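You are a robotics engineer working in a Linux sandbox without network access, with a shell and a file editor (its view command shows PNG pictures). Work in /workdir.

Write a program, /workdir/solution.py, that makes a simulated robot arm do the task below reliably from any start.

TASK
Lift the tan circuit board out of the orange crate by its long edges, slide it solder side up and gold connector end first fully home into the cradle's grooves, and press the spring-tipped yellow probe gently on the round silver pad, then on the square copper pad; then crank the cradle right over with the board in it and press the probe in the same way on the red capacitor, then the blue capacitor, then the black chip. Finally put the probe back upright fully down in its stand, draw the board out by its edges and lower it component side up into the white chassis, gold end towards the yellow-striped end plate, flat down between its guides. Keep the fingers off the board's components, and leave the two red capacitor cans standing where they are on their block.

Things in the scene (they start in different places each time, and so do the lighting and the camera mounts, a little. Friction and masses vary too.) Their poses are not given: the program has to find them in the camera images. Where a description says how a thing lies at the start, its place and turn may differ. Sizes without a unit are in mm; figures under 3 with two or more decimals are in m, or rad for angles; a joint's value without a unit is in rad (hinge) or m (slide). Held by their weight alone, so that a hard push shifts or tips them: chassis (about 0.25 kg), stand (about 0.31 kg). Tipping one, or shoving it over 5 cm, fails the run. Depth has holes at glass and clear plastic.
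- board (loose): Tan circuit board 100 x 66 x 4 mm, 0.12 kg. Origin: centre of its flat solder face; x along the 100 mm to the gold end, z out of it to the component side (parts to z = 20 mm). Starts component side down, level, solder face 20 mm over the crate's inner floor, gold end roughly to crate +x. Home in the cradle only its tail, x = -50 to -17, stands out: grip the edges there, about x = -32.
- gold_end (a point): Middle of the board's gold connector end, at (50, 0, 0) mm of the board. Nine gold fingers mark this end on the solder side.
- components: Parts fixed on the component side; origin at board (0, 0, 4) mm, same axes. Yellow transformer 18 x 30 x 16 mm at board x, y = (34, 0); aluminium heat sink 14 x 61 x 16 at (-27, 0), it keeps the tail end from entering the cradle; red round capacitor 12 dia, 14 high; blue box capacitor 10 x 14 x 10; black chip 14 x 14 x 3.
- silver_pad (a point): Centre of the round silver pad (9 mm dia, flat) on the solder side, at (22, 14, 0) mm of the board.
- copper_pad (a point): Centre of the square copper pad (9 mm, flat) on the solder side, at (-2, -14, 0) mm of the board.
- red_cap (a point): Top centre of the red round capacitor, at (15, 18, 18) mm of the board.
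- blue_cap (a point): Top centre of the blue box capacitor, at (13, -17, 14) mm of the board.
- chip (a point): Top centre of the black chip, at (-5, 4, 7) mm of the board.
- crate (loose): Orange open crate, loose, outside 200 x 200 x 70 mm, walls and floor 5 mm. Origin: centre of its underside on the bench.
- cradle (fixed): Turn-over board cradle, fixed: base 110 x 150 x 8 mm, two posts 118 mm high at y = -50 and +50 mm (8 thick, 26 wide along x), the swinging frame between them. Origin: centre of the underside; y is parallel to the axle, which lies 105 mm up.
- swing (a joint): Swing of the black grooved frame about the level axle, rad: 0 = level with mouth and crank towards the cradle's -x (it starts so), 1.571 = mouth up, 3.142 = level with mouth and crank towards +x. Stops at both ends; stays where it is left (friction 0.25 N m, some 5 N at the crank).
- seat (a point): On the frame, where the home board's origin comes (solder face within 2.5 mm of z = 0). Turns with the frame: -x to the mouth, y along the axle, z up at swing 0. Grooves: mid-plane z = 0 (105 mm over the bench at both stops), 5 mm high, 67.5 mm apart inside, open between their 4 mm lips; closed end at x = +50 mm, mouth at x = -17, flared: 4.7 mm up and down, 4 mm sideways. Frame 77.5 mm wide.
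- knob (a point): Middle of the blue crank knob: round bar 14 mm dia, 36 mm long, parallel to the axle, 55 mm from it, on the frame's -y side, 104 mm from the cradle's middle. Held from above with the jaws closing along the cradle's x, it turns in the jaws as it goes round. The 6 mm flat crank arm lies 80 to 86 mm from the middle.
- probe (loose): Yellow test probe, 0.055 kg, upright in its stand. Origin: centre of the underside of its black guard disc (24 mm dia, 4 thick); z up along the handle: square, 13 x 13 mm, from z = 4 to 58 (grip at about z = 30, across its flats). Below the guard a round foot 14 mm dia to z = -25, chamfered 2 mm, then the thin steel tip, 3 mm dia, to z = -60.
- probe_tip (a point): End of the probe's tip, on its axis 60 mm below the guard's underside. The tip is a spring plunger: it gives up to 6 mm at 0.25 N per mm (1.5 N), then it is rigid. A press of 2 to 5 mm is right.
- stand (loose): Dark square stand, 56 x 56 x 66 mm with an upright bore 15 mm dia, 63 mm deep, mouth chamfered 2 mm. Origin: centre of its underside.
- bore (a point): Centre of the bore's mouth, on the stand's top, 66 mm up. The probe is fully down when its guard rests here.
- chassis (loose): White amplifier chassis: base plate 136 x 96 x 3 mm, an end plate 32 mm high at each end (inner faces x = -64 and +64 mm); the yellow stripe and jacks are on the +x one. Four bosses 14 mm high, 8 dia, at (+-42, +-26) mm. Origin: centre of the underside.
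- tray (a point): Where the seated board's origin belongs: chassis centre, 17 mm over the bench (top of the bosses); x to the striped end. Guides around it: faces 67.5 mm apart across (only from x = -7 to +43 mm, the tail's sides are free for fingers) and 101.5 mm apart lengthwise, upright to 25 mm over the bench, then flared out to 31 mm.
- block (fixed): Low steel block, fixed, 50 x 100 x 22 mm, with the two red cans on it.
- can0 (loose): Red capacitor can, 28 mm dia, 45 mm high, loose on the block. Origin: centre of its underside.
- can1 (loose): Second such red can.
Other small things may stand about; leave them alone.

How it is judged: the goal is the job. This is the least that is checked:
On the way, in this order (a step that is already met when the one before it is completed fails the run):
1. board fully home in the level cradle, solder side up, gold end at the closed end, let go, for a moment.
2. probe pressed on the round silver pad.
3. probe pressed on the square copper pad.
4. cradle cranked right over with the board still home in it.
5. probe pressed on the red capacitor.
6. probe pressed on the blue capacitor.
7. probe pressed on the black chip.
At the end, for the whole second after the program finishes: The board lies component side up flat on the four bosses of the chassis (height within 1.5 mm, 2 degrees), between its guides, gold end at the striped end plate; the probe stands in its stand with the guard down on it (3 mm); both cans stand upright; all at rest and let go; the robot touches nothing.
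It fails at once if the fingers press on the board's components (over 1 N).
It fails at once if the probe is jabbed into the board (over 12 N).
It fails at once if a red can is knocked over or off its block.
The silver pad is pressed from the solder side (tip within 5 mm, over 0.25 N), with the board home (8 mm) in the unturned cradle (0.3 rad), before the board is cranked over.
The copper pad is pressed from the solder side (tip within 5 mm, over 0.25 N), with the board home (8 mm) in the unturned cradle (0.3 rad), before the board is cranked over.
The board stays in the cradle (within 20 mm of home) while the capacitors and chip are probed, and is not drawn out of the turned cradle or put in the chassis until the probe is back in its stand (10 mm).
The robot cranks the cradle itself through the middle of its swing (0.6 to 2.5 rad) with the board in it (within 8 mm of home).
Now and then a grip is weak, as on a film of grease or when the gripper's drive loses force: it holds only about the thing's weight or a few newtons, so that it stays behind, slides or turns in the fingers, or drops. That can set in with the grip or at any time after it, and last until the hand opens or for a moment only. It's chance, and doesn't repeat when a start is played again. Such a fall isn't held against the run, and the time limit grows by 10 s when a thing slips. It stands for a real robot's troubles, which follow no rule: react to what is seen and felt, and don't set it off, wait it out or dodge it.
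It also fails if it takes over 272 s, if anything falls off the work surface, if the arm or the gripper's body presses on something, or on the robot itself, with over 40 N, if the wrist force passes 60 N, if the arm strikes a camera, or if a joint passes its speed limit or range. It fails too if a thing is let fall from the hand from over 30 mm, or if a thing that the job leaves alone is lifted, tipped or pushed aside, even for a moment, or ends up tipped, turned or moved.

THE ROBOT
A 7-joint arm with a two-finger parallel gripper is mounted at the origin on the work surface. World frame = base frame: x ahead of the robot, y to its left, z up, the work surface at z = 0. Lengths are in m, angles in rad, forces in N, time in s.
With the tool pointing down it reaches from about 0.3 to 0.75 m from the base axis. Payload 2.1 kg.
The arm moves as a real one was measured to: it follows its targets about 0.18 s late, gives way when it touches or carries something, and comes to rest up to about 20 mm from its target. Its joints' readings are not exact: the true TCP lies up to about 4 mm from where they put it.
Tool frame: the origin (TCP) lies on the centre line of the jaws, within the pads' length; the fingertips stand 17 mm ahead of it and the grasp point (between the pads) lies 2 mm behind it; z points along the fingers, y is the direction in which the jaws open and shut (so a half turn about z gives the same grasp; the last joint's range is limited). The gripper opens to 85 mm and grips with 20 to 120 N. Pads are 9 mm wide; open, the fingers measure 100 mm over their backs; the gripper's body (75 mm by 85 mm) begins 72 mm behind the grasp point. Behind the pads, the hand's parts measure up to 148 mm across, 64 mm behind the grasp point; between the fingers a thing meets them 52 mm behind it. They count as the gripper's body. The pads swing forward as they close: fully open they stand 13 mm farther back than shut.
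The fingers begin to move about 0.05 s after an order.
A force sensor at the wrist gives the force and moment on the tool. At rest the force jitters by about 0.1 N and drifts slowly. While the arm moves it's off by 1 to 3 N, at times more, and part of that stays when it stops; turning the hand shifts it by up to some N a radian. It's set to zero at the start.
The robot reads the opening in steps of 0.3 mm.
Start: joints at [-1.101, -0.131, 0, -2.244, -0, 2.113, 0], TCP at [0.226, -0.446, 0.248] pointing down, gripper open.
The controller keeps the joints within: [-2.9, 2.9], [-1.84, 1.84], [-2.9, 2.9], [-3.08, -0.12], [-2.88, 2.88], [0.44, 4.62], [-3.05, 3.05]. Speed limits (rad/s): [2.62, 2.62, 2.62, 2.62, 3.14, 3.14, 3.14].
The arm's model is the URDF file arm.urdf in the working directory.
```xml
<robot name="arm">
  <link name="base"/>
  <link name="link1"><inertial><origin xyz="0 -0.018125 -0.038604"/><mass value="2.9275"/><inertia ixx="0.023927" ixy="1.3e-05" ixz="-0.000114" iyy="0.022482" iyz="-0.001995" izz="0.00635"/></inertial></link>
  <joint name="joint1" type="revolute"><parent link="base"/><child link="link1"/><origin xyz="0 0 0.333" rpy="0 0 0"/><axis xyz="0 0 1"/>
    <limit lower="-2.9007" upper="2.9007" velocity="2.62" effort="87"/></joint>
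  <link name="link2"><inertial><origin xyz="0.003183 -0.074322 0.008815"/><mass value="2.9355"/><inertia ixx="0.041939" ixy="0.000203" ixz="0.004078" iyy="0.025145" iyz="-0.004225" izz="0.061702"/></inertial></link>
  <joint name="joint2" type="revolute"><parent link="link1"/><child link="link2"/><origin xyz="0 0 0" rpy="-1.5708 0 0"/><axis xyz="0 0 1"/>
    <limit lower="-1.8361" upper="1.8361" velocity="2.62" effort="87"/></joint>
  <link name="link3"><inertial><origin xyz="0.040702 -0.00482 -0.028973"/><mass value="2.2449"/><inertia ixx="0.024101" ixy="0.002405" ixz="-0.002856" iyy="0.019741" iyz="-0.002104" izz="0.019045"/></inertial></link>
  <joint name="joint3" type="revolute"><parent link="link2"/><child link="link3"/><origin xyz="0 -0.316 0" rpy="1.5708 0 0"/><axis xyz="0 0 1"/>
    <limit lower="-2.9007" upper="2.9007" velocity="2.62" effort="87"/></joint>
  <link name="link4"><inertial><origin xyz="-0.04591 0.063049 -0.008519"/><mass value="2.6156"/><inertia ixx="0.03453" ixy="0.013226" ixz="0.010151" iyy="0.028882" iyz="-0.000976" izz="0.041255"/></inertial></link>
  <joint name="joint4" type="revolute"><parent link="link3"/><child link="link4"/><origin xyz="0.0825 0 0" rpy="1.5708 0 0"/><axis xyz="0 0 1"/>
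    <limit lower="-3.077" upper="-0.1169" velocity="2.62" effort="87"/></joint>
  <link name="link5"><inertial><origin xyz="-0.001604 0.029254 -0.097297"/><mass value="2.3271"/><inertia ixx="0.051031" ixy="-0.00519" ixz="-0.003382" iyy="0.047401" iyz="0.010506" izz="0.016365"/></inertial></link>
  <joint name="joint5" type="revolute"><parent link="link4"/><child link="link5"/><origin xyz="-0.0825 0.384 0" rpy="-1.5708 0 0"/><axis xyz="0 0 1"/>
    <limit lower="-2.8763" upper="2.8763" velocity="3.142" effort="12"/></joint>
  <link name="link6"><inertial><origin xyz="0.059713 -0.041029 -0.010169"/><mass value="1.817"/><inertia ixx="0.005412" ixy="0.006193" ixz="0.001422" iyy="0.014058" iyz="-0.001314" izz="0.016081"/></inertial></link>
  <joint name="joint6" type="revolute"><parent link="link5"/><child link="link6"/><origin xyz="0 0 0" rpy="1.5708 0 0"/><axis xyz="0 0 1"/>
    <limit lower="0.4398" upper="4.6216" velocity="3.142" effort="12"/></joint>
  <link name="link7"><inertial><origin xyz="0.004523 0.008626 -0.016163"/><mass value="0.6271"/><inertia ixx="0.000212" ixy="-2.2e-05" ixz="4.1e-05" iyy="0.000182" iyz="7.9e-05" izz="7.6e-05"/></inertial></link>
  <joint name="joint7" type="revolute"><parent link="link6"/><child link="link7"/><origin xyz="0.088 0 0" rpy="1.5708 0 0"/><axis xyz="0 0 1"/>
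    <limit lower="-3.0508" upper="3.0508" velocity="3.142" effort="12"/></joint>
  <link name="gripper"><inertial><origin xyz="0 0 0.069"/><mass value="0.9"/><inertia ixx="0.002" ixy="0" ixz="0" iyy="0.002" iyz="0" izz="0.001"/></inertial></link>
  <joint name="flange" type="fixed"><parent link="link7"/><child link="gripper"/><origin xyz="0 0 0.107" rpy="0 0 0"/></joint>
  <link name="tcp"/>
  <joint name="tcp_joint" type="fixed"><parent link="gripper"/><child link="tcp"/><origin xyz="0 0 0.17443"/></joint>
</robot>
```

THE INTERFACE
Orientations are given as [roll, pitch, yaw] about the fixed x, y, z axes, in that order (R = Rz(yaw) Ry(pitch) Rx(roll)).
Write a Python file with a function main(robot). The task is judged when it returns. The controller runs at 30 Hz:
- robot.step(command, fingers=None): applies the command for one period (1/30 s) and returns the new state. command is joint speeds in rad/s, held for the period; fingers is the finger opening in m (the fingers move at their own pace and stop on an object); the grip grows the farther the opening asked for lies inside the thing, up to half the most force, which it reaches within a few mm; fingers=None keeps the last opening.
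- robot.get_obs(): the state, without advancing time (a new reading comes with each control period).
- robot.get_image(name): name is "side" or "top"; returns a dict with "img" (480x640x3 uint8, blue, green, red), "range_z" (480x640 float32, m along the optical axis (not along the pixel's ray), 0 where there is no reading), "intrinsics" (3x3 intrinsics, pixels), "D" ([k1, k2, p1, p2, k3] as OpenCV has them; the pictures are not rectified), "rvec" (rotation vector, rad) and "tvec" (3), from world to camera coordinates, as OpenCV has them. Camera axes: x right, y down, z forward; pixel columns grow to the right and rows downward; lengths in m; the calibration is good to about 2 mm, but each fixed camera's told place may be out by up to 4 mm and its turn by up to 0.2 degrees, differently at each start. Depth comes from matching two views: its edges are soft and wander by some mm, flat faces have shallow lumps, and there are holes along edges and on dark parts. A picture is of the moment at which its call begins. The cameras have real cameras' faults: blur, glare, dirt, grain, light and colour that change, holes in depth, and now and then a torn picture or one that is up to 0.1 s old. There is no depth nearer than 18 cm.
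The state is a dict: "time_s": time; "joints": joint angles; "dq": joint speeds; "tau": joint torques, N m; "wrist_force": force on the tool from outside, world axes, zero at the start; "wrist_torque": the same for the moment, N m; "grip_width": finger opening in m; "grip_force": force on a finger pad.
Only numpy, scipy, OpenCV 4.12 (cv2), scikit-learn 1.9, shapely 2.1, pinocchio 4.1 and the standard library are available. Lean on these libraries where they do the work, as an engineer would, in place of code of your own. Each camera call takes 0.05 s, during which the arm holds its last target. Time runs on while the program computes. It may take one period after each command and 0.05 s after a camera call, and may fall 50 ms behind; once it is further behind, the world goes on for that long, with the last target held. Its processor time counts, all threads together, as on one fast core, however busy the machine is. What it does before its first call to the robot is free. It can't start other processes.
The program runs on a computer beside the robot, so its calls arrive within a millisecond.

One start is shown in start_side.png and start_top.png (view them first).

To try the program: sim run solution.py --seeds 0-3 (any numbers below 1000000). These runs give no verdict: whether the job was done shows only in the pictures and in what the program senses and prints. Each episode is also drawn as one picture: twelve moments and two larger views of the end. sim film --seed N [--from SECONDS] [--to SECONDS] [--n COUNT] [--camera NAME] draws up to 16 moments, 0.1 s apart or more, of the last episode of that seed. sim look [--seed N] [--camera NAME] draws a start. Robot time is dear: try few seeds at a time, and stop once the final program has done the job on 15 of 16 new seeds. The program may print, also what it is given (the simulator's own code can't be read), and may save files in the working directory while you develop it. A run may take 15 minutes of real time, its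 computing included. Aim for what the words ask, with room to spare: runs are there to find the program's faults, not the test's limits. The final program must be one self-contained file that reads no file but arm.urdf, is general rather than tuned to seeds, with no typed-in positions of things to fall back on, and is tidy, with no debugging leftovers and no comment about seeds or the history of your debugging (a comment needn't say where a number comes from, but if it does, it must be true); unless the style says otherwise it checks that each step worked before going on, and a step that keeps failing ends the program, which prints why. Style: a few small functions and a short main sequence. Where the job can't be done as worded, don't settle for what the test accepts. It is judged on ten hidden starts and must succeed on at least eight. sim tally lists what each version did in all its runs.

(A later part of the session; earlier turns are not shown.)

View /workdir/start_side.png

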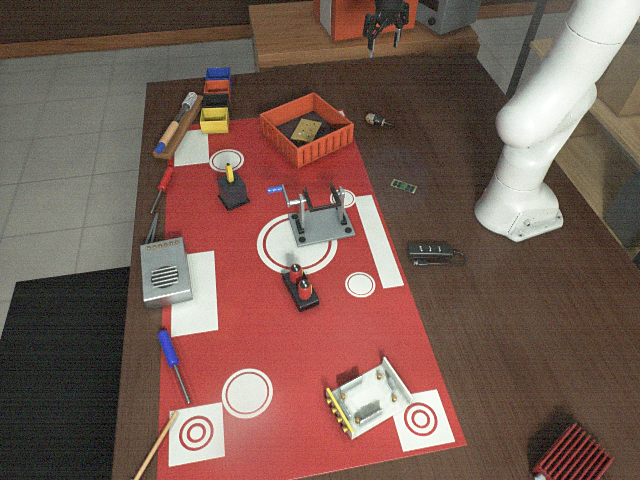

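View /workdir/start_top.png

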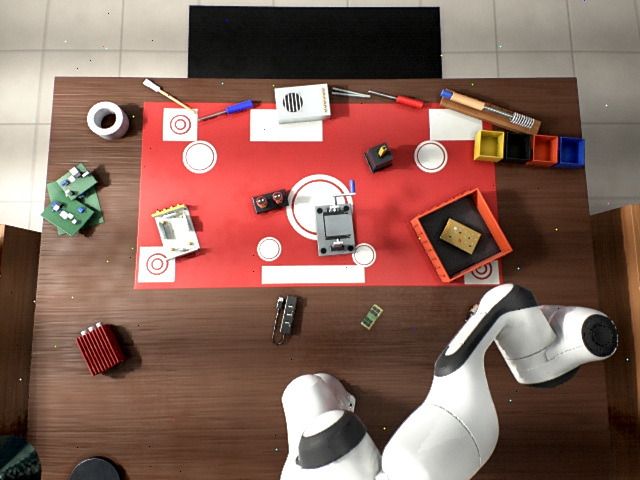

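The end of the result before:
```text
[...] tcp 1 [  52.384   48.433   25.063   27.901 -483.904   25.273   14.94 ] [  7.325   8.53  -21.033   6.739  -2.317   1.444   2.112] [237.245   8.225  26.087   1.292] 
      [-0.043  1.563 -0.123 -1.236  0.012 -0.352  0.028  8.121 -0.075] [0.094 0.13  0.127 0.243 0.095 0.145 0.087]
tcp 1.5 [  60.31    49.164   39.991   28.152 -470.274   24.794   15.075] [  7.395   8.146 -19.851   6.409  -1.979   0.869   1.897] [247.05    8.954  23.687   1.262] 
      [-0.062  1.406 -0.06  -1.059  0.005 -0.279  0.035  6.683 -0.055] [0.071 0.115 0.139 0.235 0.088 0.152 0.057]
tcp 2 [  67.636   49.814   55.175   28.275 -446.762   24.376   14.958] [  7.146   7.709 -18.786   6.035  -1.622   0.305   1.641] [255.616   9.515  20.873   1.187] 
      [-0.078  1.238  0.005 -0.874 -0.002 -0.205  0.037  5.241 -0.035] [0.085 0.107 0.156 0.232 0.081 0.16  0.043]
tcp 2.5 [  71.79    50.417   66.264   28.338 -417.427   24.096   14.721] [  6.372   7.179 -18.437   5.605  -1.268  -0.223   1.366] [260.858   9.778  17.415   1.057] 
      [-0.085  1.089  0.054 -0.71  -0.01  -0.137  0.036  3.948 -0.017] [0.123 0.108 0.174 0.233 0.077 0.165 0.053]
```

```bash
cd /workdir; cat > dev/cap.py <<'E'
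import numpy as np, pickle
def main(robot):
    out={'side':[],'top':[]}
    for i in range(5):
        for n in out:
            out[n].append(robot.get_image(n))
    fn='data/cap_%d.pkl'%int(abs(out['top'][0]['tvec'][0])*1e8)
    pickle.dump(out,open(fn,'wb'))
    print(fn)
E
sim run dev/cap.py --seeds 8-31 | awk '/^seed [0-9]+: /{s=$2; sub(":","",s)} /data\/cap/{print "mv",$1,"data/s" s ".pkl"}' | sh; ls data; df -h . | tail -1
cat > dev/v1.py <<'E'
import numpy as np,pickle,cv2
T=[]
for i in range(8,32):
    d=pickle.load(open(f'data/s{i}.pkl','rb'))
    a=np.median([x['img'] for x in d['top']],0).astype(np.uint8)[100:310,110:540].copy(); cv2.putText(a,str(i),(5,200),0,.6,(0,255,0),2); T.append(a)
cv2.imwrite('pics/t.png',cv2.resize(np.vstack([np.hstack(T[i:i+4]) for i in range(0,24,4)]),None,fx=1.15,fy=1.15,interpolation=cv2.INTER_CUBIC))
E
python3 dev/v1.py
```

View /workdir/pics/t.png

```text
arm0.pkl
s0.pkl
s1.pkl
s10.pkl
s11.pkl
s12.pkl
s13.pkl
s14.pkl
s15.pkl
s16.pkl
s17.pkl
s18.pkl
s19.pkl
s2.pkl
s20.pkl
s21.pkl
s22.pkl
s23.pkl
s24.pkl
s25.pkl
s26.pkl
s27.pkl
s28.pkl
s29.pkl
s3.pkl
s30.pkl
s31.pkl
s4.pkl
s5.pkl
s6.pkl
s7.pkl
s8.pkl
s9.pkl
/dev/vda        252G  3.4G   78G   5% /
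```

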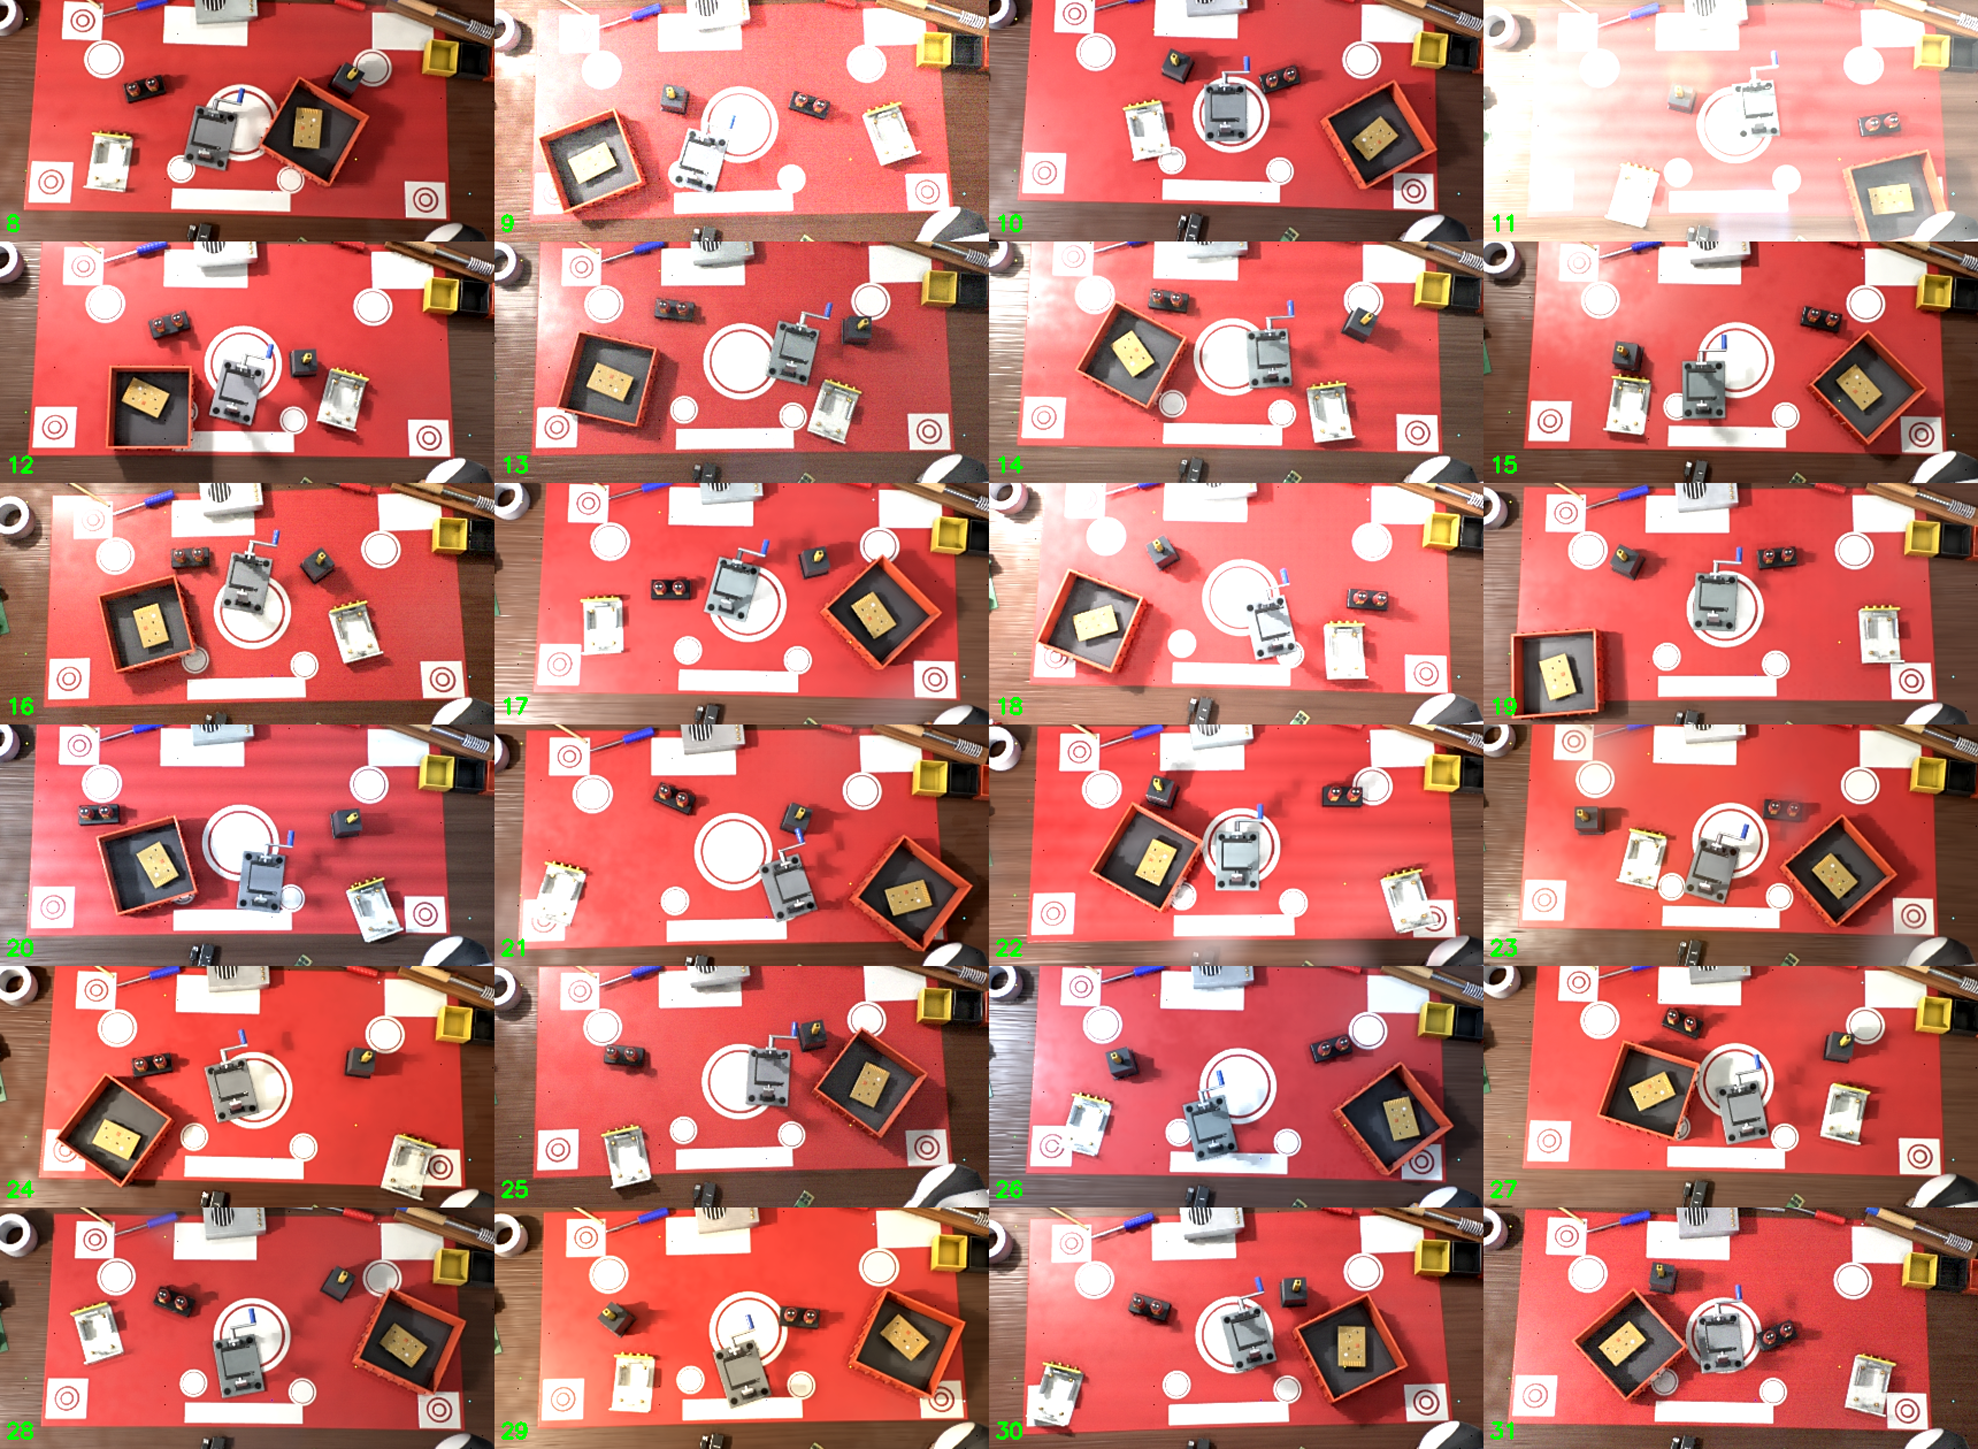

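```bash
cd /workdir; cat > dev/vis.py <<'E'
import warnings
import cv2
import numpy as np
from scipy.optimize import least_squares
from scipy.spatial.transform import Rotation

cv2.setNumThreads(1)
MM = 1e-3

def pose(x=0.0, y=0.0, z=0.0, roll=0.0, pitch=0.0, yaw=0.0):
    T = np.eye(4)
    T[:3, :3] = Rotation.from_euler("xyz", [roll, pitch, yaw]).as_matrix()
    T[:3, 3] = x, y, z
    return T

def twist(v):
    T = np.eye(4)
    T[:3, :3] = cv2.Rodrigues(np.asarray(v[3:], float))[0]
    T[:3, 3] = v[:3]
    return T

def apply(T, points):
    return np.asarray(points) @ T[:3, :3].T + T[:3, 3]

def box(x0, x1, y0, y1, z0, z1):
    return MM * np.array([(x, y, z) for x in (x0, x1) for y in (y0, y1) for z in (z0, z1)], float)

def drum(x, y, radius, z0, z1):
    turn = np.linspace(0, 2 * np.pi, 12, endpoint=False)
    return MM * np.array([(x + radius * np.cos(a), y + radius * np.sin(a), z) for a in turn for z in (z0, z1)])

class View:
    def __init__(self, shots):
        first = shots[0]
        self.K = np.asarray(first["intrinsics"], float)
        self.T = twist(np.r_[first["tvec"], first["rvec"]])
        maps = cv2.initUndistortRectifyMap(self.K, np.asarray(first["D"], float), None, self.K, (640, 480), cv2.CV_32FC1)
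        img = np.median([s["img"] for s in shots], axis=0).astype(np.float32)
        depths = np.array([s["range_z"] for s in shots])
        depth = depths.sum(0) / np.maximum((depths > 0).sum(0), 1)
        self.img = cv2.remap(img, *maps, cv2.INTER_CUBIC)
        self.depth = cv2.remap(depth.astype(np.float32), *maps, cv2.INTER_NEAREST)

    def project(self, points):
        p = apply(self.T, points) @ self.K.T
        return p[..., :2] / p[..., 2:]

    def cloud(self):
        v, u = np.nonzero(self.depth)
        rays = np.c_[u, v, np.ones(len(u))] @ np.linalg.inv(self.K).T
        return apply(np.linalg.inv(self.T), rays * self.depth[v, u, None]), self.img[v, u]
E
cat > dev/ld.py <<'E'
import pickle,sys,numpy as np,cv2
def shots(i): return pickle.load(open(f'data/s{i}.pkl','rb'))
def ortho(view,T,z,half=(.1,.1),res=.0005):
    from vis import apply
    xs=np.arange(-half[0],half[0],res); ys=np.arange(half[1],-half[1],-res)
    X,Y=np.meshgrid(xs,ys); uv=view.project(apply(T,np.dstack([X,Y,X*0+z]))).astype(np.float32)
    return cv2.remap(view.img,uv[...,0],uv[...,1],cv2.INTER_CUBIC)
E
cat > dev/c1.py <<'E'
import sys,time; sys.path.insert(0,'dev')
from vis import *; from ld import *
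CELL=.004; ORG=np.array([.2,-.62]); SH=(310,160)
def plan(view):
    p,c=view.cloud()
    ij=np.round((p[:,:2]-ORG)/CELL).astype(int)
    ok=(ij>=0).all(1)&(ij<SH[::-1]).all(1)
    p,c,ij=p[ok],c[ok],ij[ok]
    low=np.abs(p[:,2]-np.median(p[:,2]))<.006
    A=np.c_[p[:,:2],np.ones(len(p))]
    h=p[:,2]-A@np.linalg.lstsq(A[low],p[low,2],rcond=None)[0]
    H=np.full(SH,-1,np.float32); np.maximum.at(H,(ij[:,1],ij[:,0]),h)
    H=np.where(H<-.5,np.maximum(cv2.medianBlur(H,3),0),H)
    return H
o=[]
for i in (2,9,11,21):
    s=shots(i)
    o.append(np.vstack([cv2.applyColorMap(np.clip((plan(View(s[n])).T[::-1,::-1]+.005)/.1*255,0,255).astype(np.uint8),cv2.COLORMAP_TURBO) for n in ('top','side')]))
cv2.imwrite('pics/t.png',cv2.resize(np.vstack([np.hstack(o[:2]),np.hstack(o[2:])]),None,fx=2.6,fy=2.6,interpolation=cv2.INTER_NEAREST))
E
python3 dev/c1.py
```

View /workdir/pics/t.png

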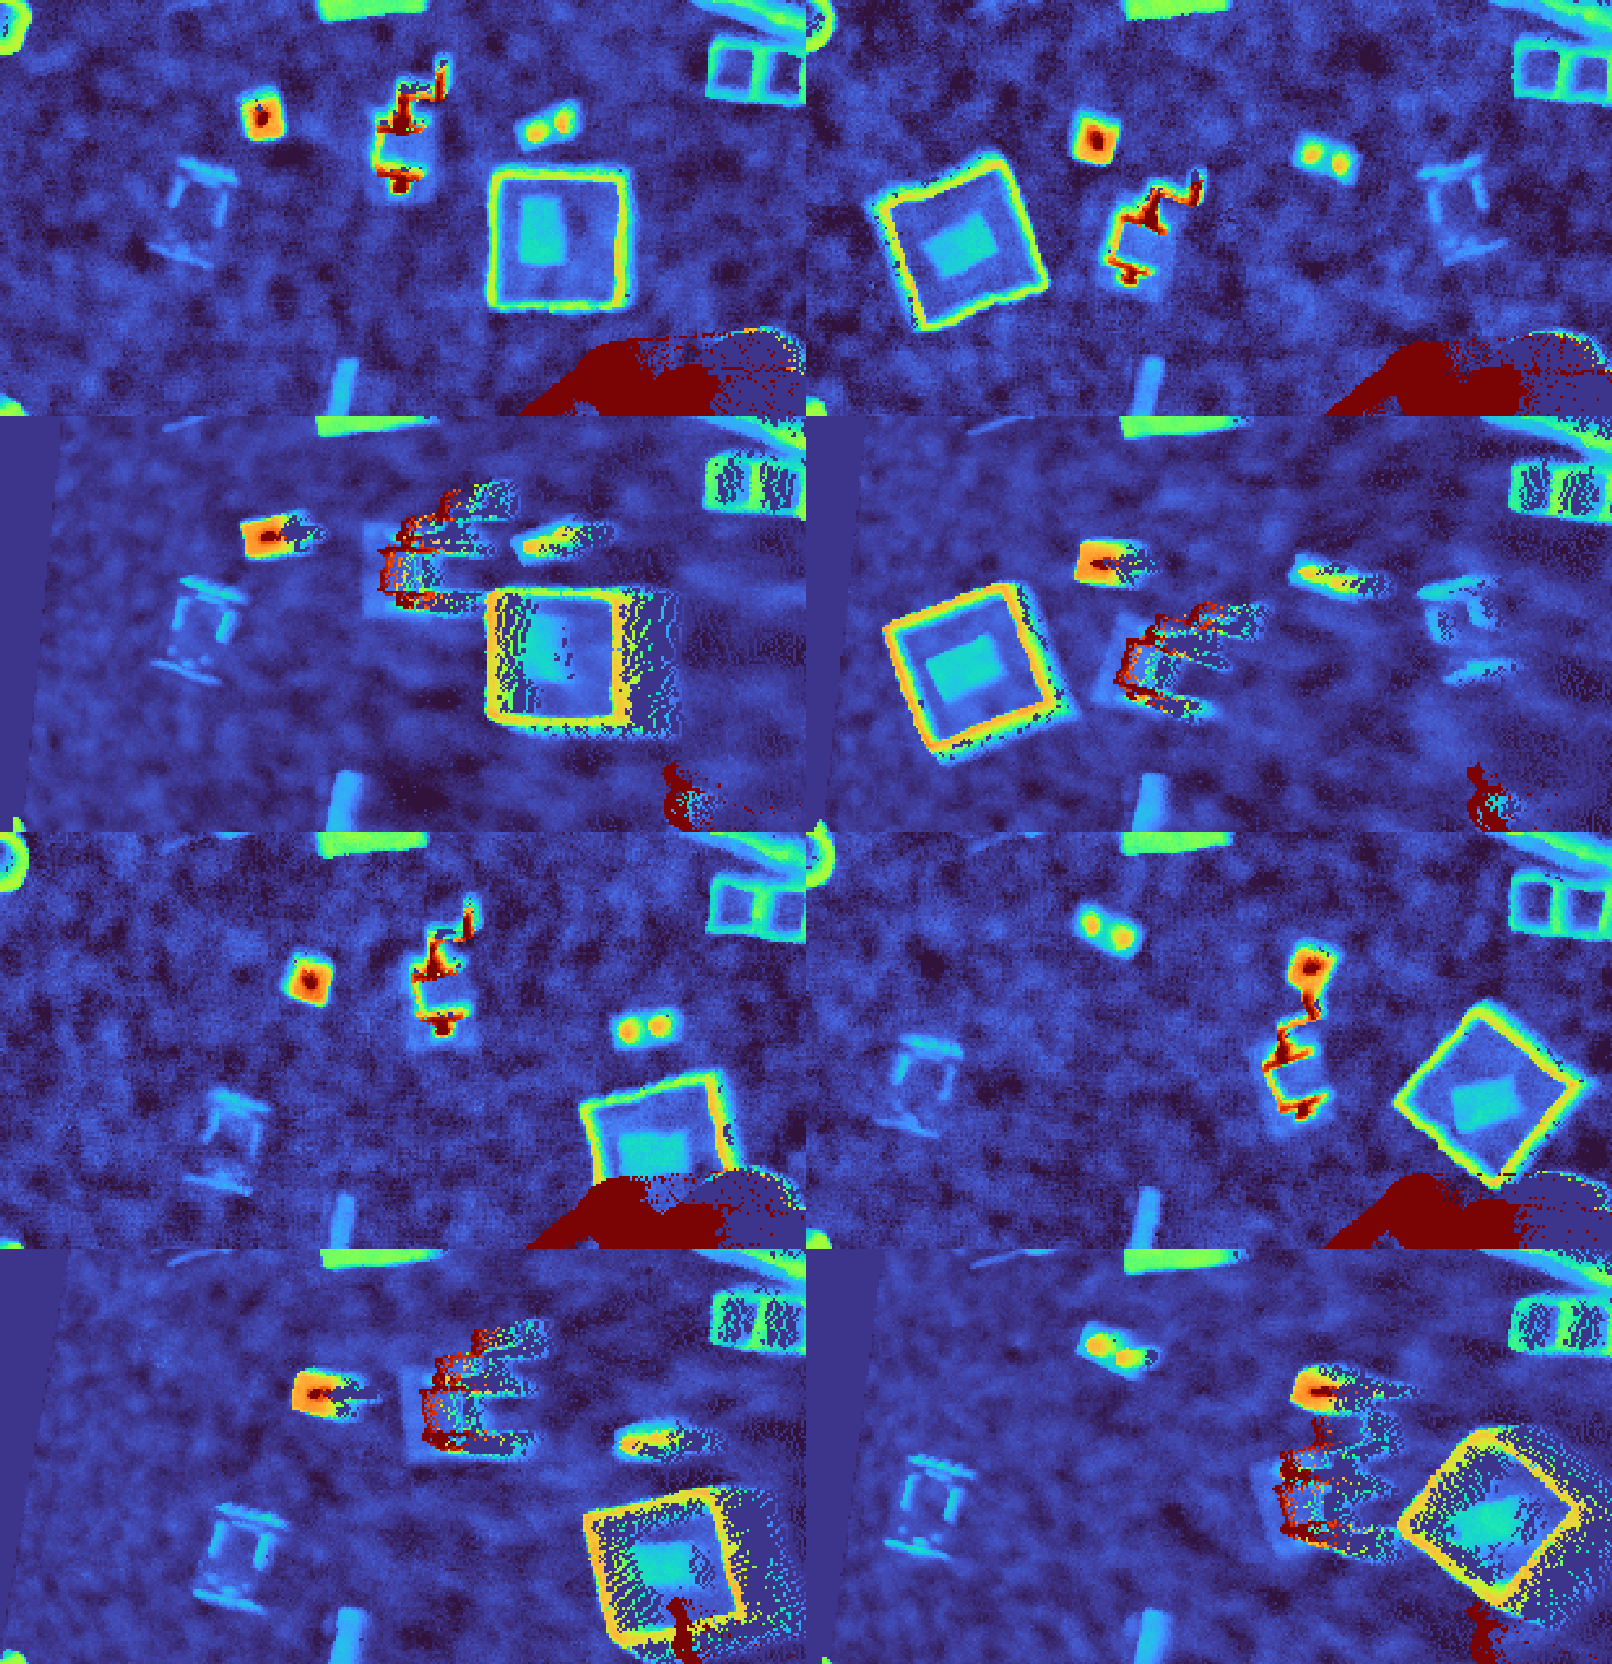

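```bash
cd /workdir; cat >> dev/vis.py <<'E'

CELL, CORNER, CELLS = 0.004, np.array([0.2, -0.62]), (310, 150)

def height_map(view):
    points, _ = view.cloud()
    ij = np.round((points[:, :2] - CORNER) / CELL).astype(int)
    keep = ((ij >= 0) & (ij < CELLS[::-1])).all(1) & (points[:, 2] < 0.16)
    points, ij = points[keep], ij[keep]
    flat = np.abs(points[:, 2] - np.median(points[:, 2])) < 0.006
    A = np.c_[points[:, :2], np.ones(len(points))]
    heights = points[:, 2] - A @ np.linalg.lstsq(A[flat], points[flat, 2], rcond=None)[0]
    grid = np.full(CELLS, -1, np.float32)
    np.maximum.at(grid, (ij[:, 1], ij[:, 0]), heights)
    return np.where(grid < -0.5, np.maximum(cv2.medianBlur(grid, 3), 0), grid)

def relief(parts, yaw, reach):
    fine = np.zeros((4 * (2 * reach + 1),) * 2, np.float32)
    for part in sorted(parts, key=lambda p: p[:, 2].max()):
        xy = apply(pose(yaw=yaw), part)[:, :2] * 4 / CELL + (len(fine) - 1) / 2
        cv2.fillConvexPoly(fine, cv2.convexHull(np.round(xy).astype(np.int32)), float(part[:, 2].max()))
    return cv2.GaussianBlur(cv2.resize(fine, (2 * reach + 1,) * 2, interpolation=cv2.INTER_AREA), (0, 0), 1.0)

def spot(grid, parts, yaws):
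    reach = int(np.linalg.norm(np.vstack(parts)[:, :2], axis=1).max() / CELL) + 3
    padded = cv2.copyMakeBorder(grid, *[reach] * 4, cv2.BORDER_CONSTANT)
    found = []
    for yaw in yaws:
        shape = relief(parts, yaw, reach)
        mask = cv2.dilate((shape > 0.001).astype(np.float32), np.ones((3, 3)))
        level = (shape * mask).sum() / mask.sum()
        misfit = cv2.matchTemplate(padded, shape, cv2.TM_SQDIFF, mask=mask) / (mask * (shape - level) ** 2).sum()
        best, _, at, _ = cv2.minMaxLoc(misfit)
        found.append((best, *(CORNER + CELL * np.array(at)), yaw))
    return sorted(found)

def outline(view, parts, T, gap=1.5):
    """Points on the silhouettes, in the model's frame, and image normals."""
    points, normals, hulls = [], [], []
    for part in parts:
        uv = view.project(apply(T, part))
        ring = cv2.convexHull(uv.astype(np.float32), returnPoints=False)[:, 0]
        hulls.append(uv[ring])
        P=[];N=[]
        for a, b in zip(ring, np.roll(ring, -1)):
            d = uv[b] - uv[a]
            length = np.linalg.norm(d)
            count = int(length / gap + 0.6)
            P += [part[a] + (part[b] - part[a]) * (k + 0.5) / count for k in range(count)]
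            N += [np.array([d[1], -d[0]]) / length] * count
        points.append(np.reshape(P,(-1,3))); normals.append(np.reshape(N,(-1,2)))
    for k in range(len(parts)):
        uv = view.project(apply(T, points[k]))
        free = np.ones(len(uv), bool)
        for hull in hulls[k + 1:]:
            free &= np.array([cv2.pointPolygonTest(hull.astype(np.float32), p, True) < -0.7 for p in uv], bool)
        points[k], normals[k] = points[k][free], normals[k][free]
    return np.vstack(points), np.vstack(normals)

def contrast(view, uv, normals):
    """Colour step across an edge"""
    a, b = [cv2.remap(view.img, (uv + s * normals).astype(np.float32), None, cv2.INTER_LINEAR) for s in (0.6, -0.6)]
    return np.linalg.norm(a - b, axis=-1)

def edge_score(views, parts, poses):
    total = 0
    for view in views:
        points, normals = outline(view, parts, poses[len(poses) // 2], 2.5)
        uv = view.project(points @ poses[:, :3, :3].transpose(0, 2, 1) + poses[:, None, :3, 3])
        total = total + np.sqrt(contrast(view, uv, normals)).mean(1)
    return total / len(views)

def edges(view, parts, T, reach):
    points, normals = outline(view, parts, T)
    steps = np.arange(-reach, reach + 0.01, 0.2)
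    uv = view.project(apply(T, points))
    profile = contrast(view, uv[:, None] + steps[:, None] * normals[:, None], normals[:, None])
    peak = np.argmax(profile * np.exp(-0.5 * (steps / reach) ** 2), axis=1)
    near = np.exp(-0.5 * ((steps - steps[peak, None]) / 0.7) ** 2) * profile ** 3 + 1e-9
    shift = (near * steps).sum(1) / near.sum(1)
    strength = np.clip(profile[np.arange(len(peak)), peak] / 50, 0, 1) * (np.abs(steps[peak]) < reach - 0.1)
    return points, normals, uv + shift[:, None] * normals, strength

def fit(views, parts, place, start, spread, reaches=(2.4, 1.8, 1.4, 1.4)):
    x = start = np.array(start, float)
    for reach in reaches:
        found = [edges(view, parts, place(x), reach) for view in views]
        def misses(x):
            T = place(x)
            return np.concatenate([w * ((view.project(apply(T, p)) - uv) * n).sum(1) for view, (p, n, uv, w) in zip(views, found)] + [(x - start) / spread * 0.4])
        x = least_squares(misses, x, loss="soft_l1", f_scale=0.3, x_scale=spread, max_nfev=6).x
    return x

def planar(x): return pose(x[0], x[1], yaw=x[2])

def settle(views, parts, x):
    offsets = np.stack(np.meshgrid(*[np.arange(-8, 9, 2) * MM] * 2, np.radians(np.arange(-6, 7, 2)), indexing="ij"), -1).reshape(-1, 3)
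    tries = x + offsets
    poses = np.tile(np.eye(4), (len(tries), 1, 1))
    poses[:, :3, :3] = Rotation.from_rotvec(tries[:, 2:] * [0, 0, 1]).as_matrix()
    poses[:, :2, 3] = tries[:, :2]
    score = edge_score(views, parts, poses)
    return score.max(), fit(views, parts, planar, tries[score.argmax()], np.array([0.01, 0.01, 0.2]))

def lying(d): return d[:, [0, 2, 1]]
KNOB = lying(drum(-55, 105, 7, -122, -86))
CRADLE_RELIEF = [box(-55,55,-75,75,0,8), box(-13,13,-54,-46,0,118), box(-13,13,46,54,0,118), box(-40,36,-39,-30,100,110), box(-40,36,30,39,100,110), box(32,37,-39,39,100,110), box(-6,6,-86,58,100,110)[:0] if 0 else box(-6,6,-86,-39,100,110), box(-60,6,-86,-80,100,110), KNOB]
CRADLE = [box(-55,55,-75,75,0,8), KNOB]
STAND = [box(-28,28,-28,28,0,66), box(-6.5,6.5,-6.5,6.5,70,124)]
CHASSIS = [box(-68,68,-48,48,0,3), box(-68,-64,-48,48,0,32), box(64,68,-48,48,0,32)] + [drum(x,y,4,3,17) for x in (-42,42) for y in (-26,26)]
CHASSIS_RELIEF = CHASSIS + [box(-7,43,34,39,3,31), box(-7,43,-39,-34,3,31)]
BOARD = [box(-50,50,-33,33,21,25)]
CRATE = [box(-100,100,-100,100,0,5), box(-100,100,-100,-92,0,70), box(-100,100,92,100,0,70), box(-100,-92,-100,100,0,70), box(92,100,-100,100,0,70)]
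E
cat > dev/c2.py <<'E'
import sys,time; sys.path.insert(0,'dev')
from vis import *; from ld import *
np.set_printoptions(precision=4,suppress=True,linewidth=170)
res={}
for i in range(32):
    s=shots(i); t0=time.time(); top,side=View(s['top']),View(s['side']); H=height_map(top); r={}
    line=f'{i:2d} '
    for nm,rel,parts,span in (('cradle',CRADLE_RELIEF,CRADLE,360),('stand',STAND,STAND,90),('chassis',CHASSIS_RELIEF,CHASSIS,360),('board',[box(-62,62,-45,45,0,5)]+BOARD,BOARD,180)):
        c=spot(H,rel,np.radians(np.arange(0,span,8)))
        other=[x for x in c if np.hypot(x[1]-c[0][1],x[2]-c[0][2])>.03 or abs((x[3]-c[0][3]+np.pi)%(2*np.pi)-np.pi)>2.5]
        sc,x=settle([top],parts,np.array(c[0][1:]))
        r[nm]=x
        line+=f'| {nm} {c[0][0]:.2f} {other[0][0] if other else 9:.2f} {x[0]:.3f} {x[1]:.3f} {np.degrees(x[2]):4.0f} d{np.linalg.norm(x[:2]-c[0][1:3])*1e3:2.0f} '
    print(line,round(time.time()-t0,1)); res[i]=r
pickle.dump(res,open('data/res.pkl','wb'))
E
python3 dev/c2.py
```

```text
 0 | cradle 0.41 0.90 0.603 -0.019  103 d 9 | stand 0.22 9.00 0.621 -0.313   89 d 5 | chassis 1.32 1.46 0.430 0.434    9 d 3 | board 0.15 0.56 0.449 -0.293   35 d 7  0.9
 1 | cradle 0.42 0.86 0.563 0.076   84 d 9 | stand 0.27 9.00 0.677 0.183   72 d 8 | chassis 1.14 1.41 0.418 -0.357  357 d 3 | board 0.17 9.00 0.548 0.351  117 d 4  0.8
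 2 | cradle 0.45 0.86 0.598 0.002   89 d 6 | stand 0.19 9.00 0.650 0.211   11 d 6 | chassis 1.04 1.31 0.509 0.318  342 d 3 | board 0.15 0.17 0.481 -0.211    1 d 2  0.8
 3 | cradle 0.41 0.90 0.457 0.102   88 d 7 | stand 0.19 9.00 0.626 -0.248   58 d 8 | chassis 1.15 1.57 0.561 -0.407  346 d 3 | board 0.23 0.30 0.550 0.376  181 d 2  0.8
 4 | cradle 0.38 0.90 0.460 -0.003   87 d 4 | stand 0.20 9.00 0.579 0.227   23 d 5 | chassis 0.80 1.23 0.398 0.246  347 d 3 | board 0.11 9.00 0.444 -0.286   89 d 5  0.8
 5 | cradle 0.39 0.85 0.555 -0.110   88 d 5 | stand 0.17 9.00 0.584 -0.263   96 d 4 | chassis 1.53 1.65 0.557 -0.387  342 d 5 | board 0.18 0.30 0.490 0.302   11 d 2  0.8
 6 | cradle 0.44 0.85 0.545 0.059   74 d 8 | stand 0.15 9.00 0.587 0.241   59 d 6 | chassis 1.23 1.55 0.580 0.404  354 d 6 | board 0.18 0.80 0.402 -0.216   25 d 6  0.8
 7 | cradle 0.31 0.85 0.455 0.099   82 d11 | stand 0.27 9.00 0.680 -0.206   17 d 4 | chassis 1.47 1.47 0.719 -0.324   41 d13 | board 0.13 0.17 0.400 0.431  171 d 1  0.7
 8 | cradle 0.35 0.85 0.502 0.077   79 d 6 | stand 0.23 9.00 0.658 -0.269   59 d 4 | chassis 1.29 1.45 0.432 0.328  355 d 5 | board 0.11 0.12 0.532 -0.171  175 d 1  0.7
 9 | cradle 0.40 0.91 0.456 0.105   73 d 5 | stand 0.17 9.00 0.612 0.168   78 d 9 | chassis 1.02 1.41 0.510 -0.385   17 d 6 | board 0.11 9.00 0.458 0.376  116 d 4  0.7
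10 | cradle 0.35 0.89 0.549 0.015   93 d 9 | stand 0.13 9.00 0.664 0.143   67 d 1 | chassis 1.51 1.51 0.399 0.183   92 d 8 | board 0.15 9.00 0.489 -0.367  132 d 5  0.7
11 | cradle 0.45 0.85 0.578 -0.054   96 d10 | stand 0.17 9.00 0.601 0.135   75 d 8 | chassis 1.28 1.45 0.355 0.263  346 d 5 | board 0.18 9.00 0.344 -0.385   97 d 3  0.7
12 | cradle 0.37 0.88 0.472 0.018   76 d 7 | stand 0.16 9.00 0.546 -0.152   93 d 2 | chassis 1.15 1.47 0.453 -0.250  345 d 6 | board 0.30 9.00 0.455 0.248   65 d 4  0.7
13 | cradle 0.51 0.87 0.568 -0.131   76 d10 | stand 0.29 9.00 0.620 -0.294   88 d 2 | chassis 0.74 1.13 0.414 -0.231  340 d 2 | board 0.18 9.00 0.495 0.337   67 d 2  0.7
14 | cradle 0.41 0.86 0.540 -0.091   95 d 4 | stand 0.28 9.00 0.627 -0.320   63 d 4 | chassis 0.71 1.30 0.402 -0.247    9 d 2 | board 0.17 0.40 0.541 0.258   37 d 2  0.7
15 | cradle 0.43 0.85 0.464 0.085   91 d 5 | stand 0.18 9.00 0.545 0.280   83 d 3 | chassis 0.85 1.28 0.419 0.277  354 d 1 | board 0.13 9.00 0.474 -0.309   41 d 3  0.7
16 | cradle 0.52 0.87 0.616 0.008   78 d 8 | stand 0.21 9.00 0.652 -0.174   38 d 5 | chassis 0.91 1.40 0.479 -0.263   14 d 2 | board 0.13 0.32 0.507 0.257   17 d 6  0.8
17 | cradle 0.39 0.85 0.574 0.045   76 d10 | stand 0.16 9.00 0.643 -0.164   14 d 5 | chassis 1.39 1.40 0.419 0.190  285 d 8 | board 0.13 0.63 0.511 -0.311   35 d 5  0.7
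18 | cradle 0.31 0.91 0.468 -0.074  104 d 4 | stand 0.27 9.00 0.650 0.207   37 d 8 | chassis 0.79 1.49 0.409 -0.265    3 d 3 | board 0.19 9.00 0.467 0.371  108 d 5  0.7
19 | cradle 0.46 0.87 0.563 0.030   88 d 9 | stand 0.21 9.00 0.661 0.256   62 d 5 | chassis 0.92 1.38 0.476 -0.390    2 d 6 | board 0.13 0.30 0.371 0.419   19 d 1  0.7
20 | cradle 0.29 0.81 0.441 -0.057   84 d 7 | stand 0.28 9.00 0.591 -0.275    8 d 5 | chassis 0.96 1.57 0.370 -0.343   20 d 5 | board 0.17 0.43 0.483 0.208   30 d 1  0.7
21 | cradle 0.37 0.86 0.452 -0.130  107 d 5 | stand 0.41 9.00 0.624 -0.157   69 d 4 | chassis 1.21 1.24 0.447 0.443  345 d 3 | board 0.20 9.00 0.421 -0.428  104 d 1  0.7
22 | cradle 0.47 0.88 0.507 0.008   89 d 5 | stand 0.43 9.00 0.683 0.200   72 d 1 | chassis 0.85 1.32 0.399 -0.411   13 d 5 | board 0.12 0.37 0.503 0.213  154 d 3  0.7
23 | cradle 0.36 0.88 0.465 0.044   74 d 7 | stand 0.24 9.00 0.585 0.359    4 d 3 | chassis 0.80 1.36 0.489 0.223  349 d 1 | board 0.12 9.00 0.455 -0.270   42 d 2  0.7
24 | cradle 0.35 0.86 0.539 0.063  105 d 7 | stand 0.23 9.00 0.613 -0.263   82 d 3 | chassis 1.13 1.50 0.355 -0.381  344 d 7 | board 0.23 9.00 0.403 0.347   66 d 1  0.7
25 | cradle 0.43 0.85 0.549 -0.073   85 d11 | stand 0.31 9.00 0.650 -0.190    8 d 7 | chassis 1.05 1.28 0.351 0.293   12 d 3 | board 0.13 0.39 0.519 -0.331  152 d 1  0.7
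26 | cradle 0.25 0.89 0.428 0.071  106 d 6 | stand 0.20 9.00 0.589 0.300   20 d 5 | chassis 1.02 1.40 0.431 0.389  346 d 2 | board 0.29 0.84 0.461 -0.413   14 d 3  0.7
27 | cradle 0.36 0.87 0.466 -0.022  102 d 6 | stand 0.23 9.00 0.638 -0.269   82 d 2 | chassis 1.01 1.32 0.466 -0.285  348 d 2 | board 0.11 9.00 0.512 0.211  117 d 4  0.7
28 | cradle 0.33 0.88 0.464 0.039  101 d 5 | stand 0.19 9.00 0.675 -0.216   58 d 1 | chassis 1.27 1.46 0.541 0.356  110 d15 | board 0.12 9.00 0.519 -0.378   52 d 2  0.7
29 | cradle 0.28 0.84 0.431 0.020  107 d 6 | stand 0.21 9.00 0.574 0.333   51 d 7 | chassis 0.94 1.43 0.411 0.295  355 d 5 | board 0.13 9.00 0.513 -0.385   45 d 7  0.7
30 | cradle 0.28 0.88 0.530 -0.036  104 d 6 | stand 0.30 9.00 0.639 -0.154   -2 d 5 | chassis 0.96 1.39 0.401 0.446  344 d 4 | board 0.07 0.08 0.500 -0.292  177 d 1  0.7
31 | cradle 0.31 0.86 0.529 0.010   97 d 7 | stand 0.26 9.00 0.693 0.163   83 d 1 | chassis 1.23 1.52 0.427 -0.373  347 d 1 | board 0.11 9.00 0.519 0.260  134 d 1  0.8
```

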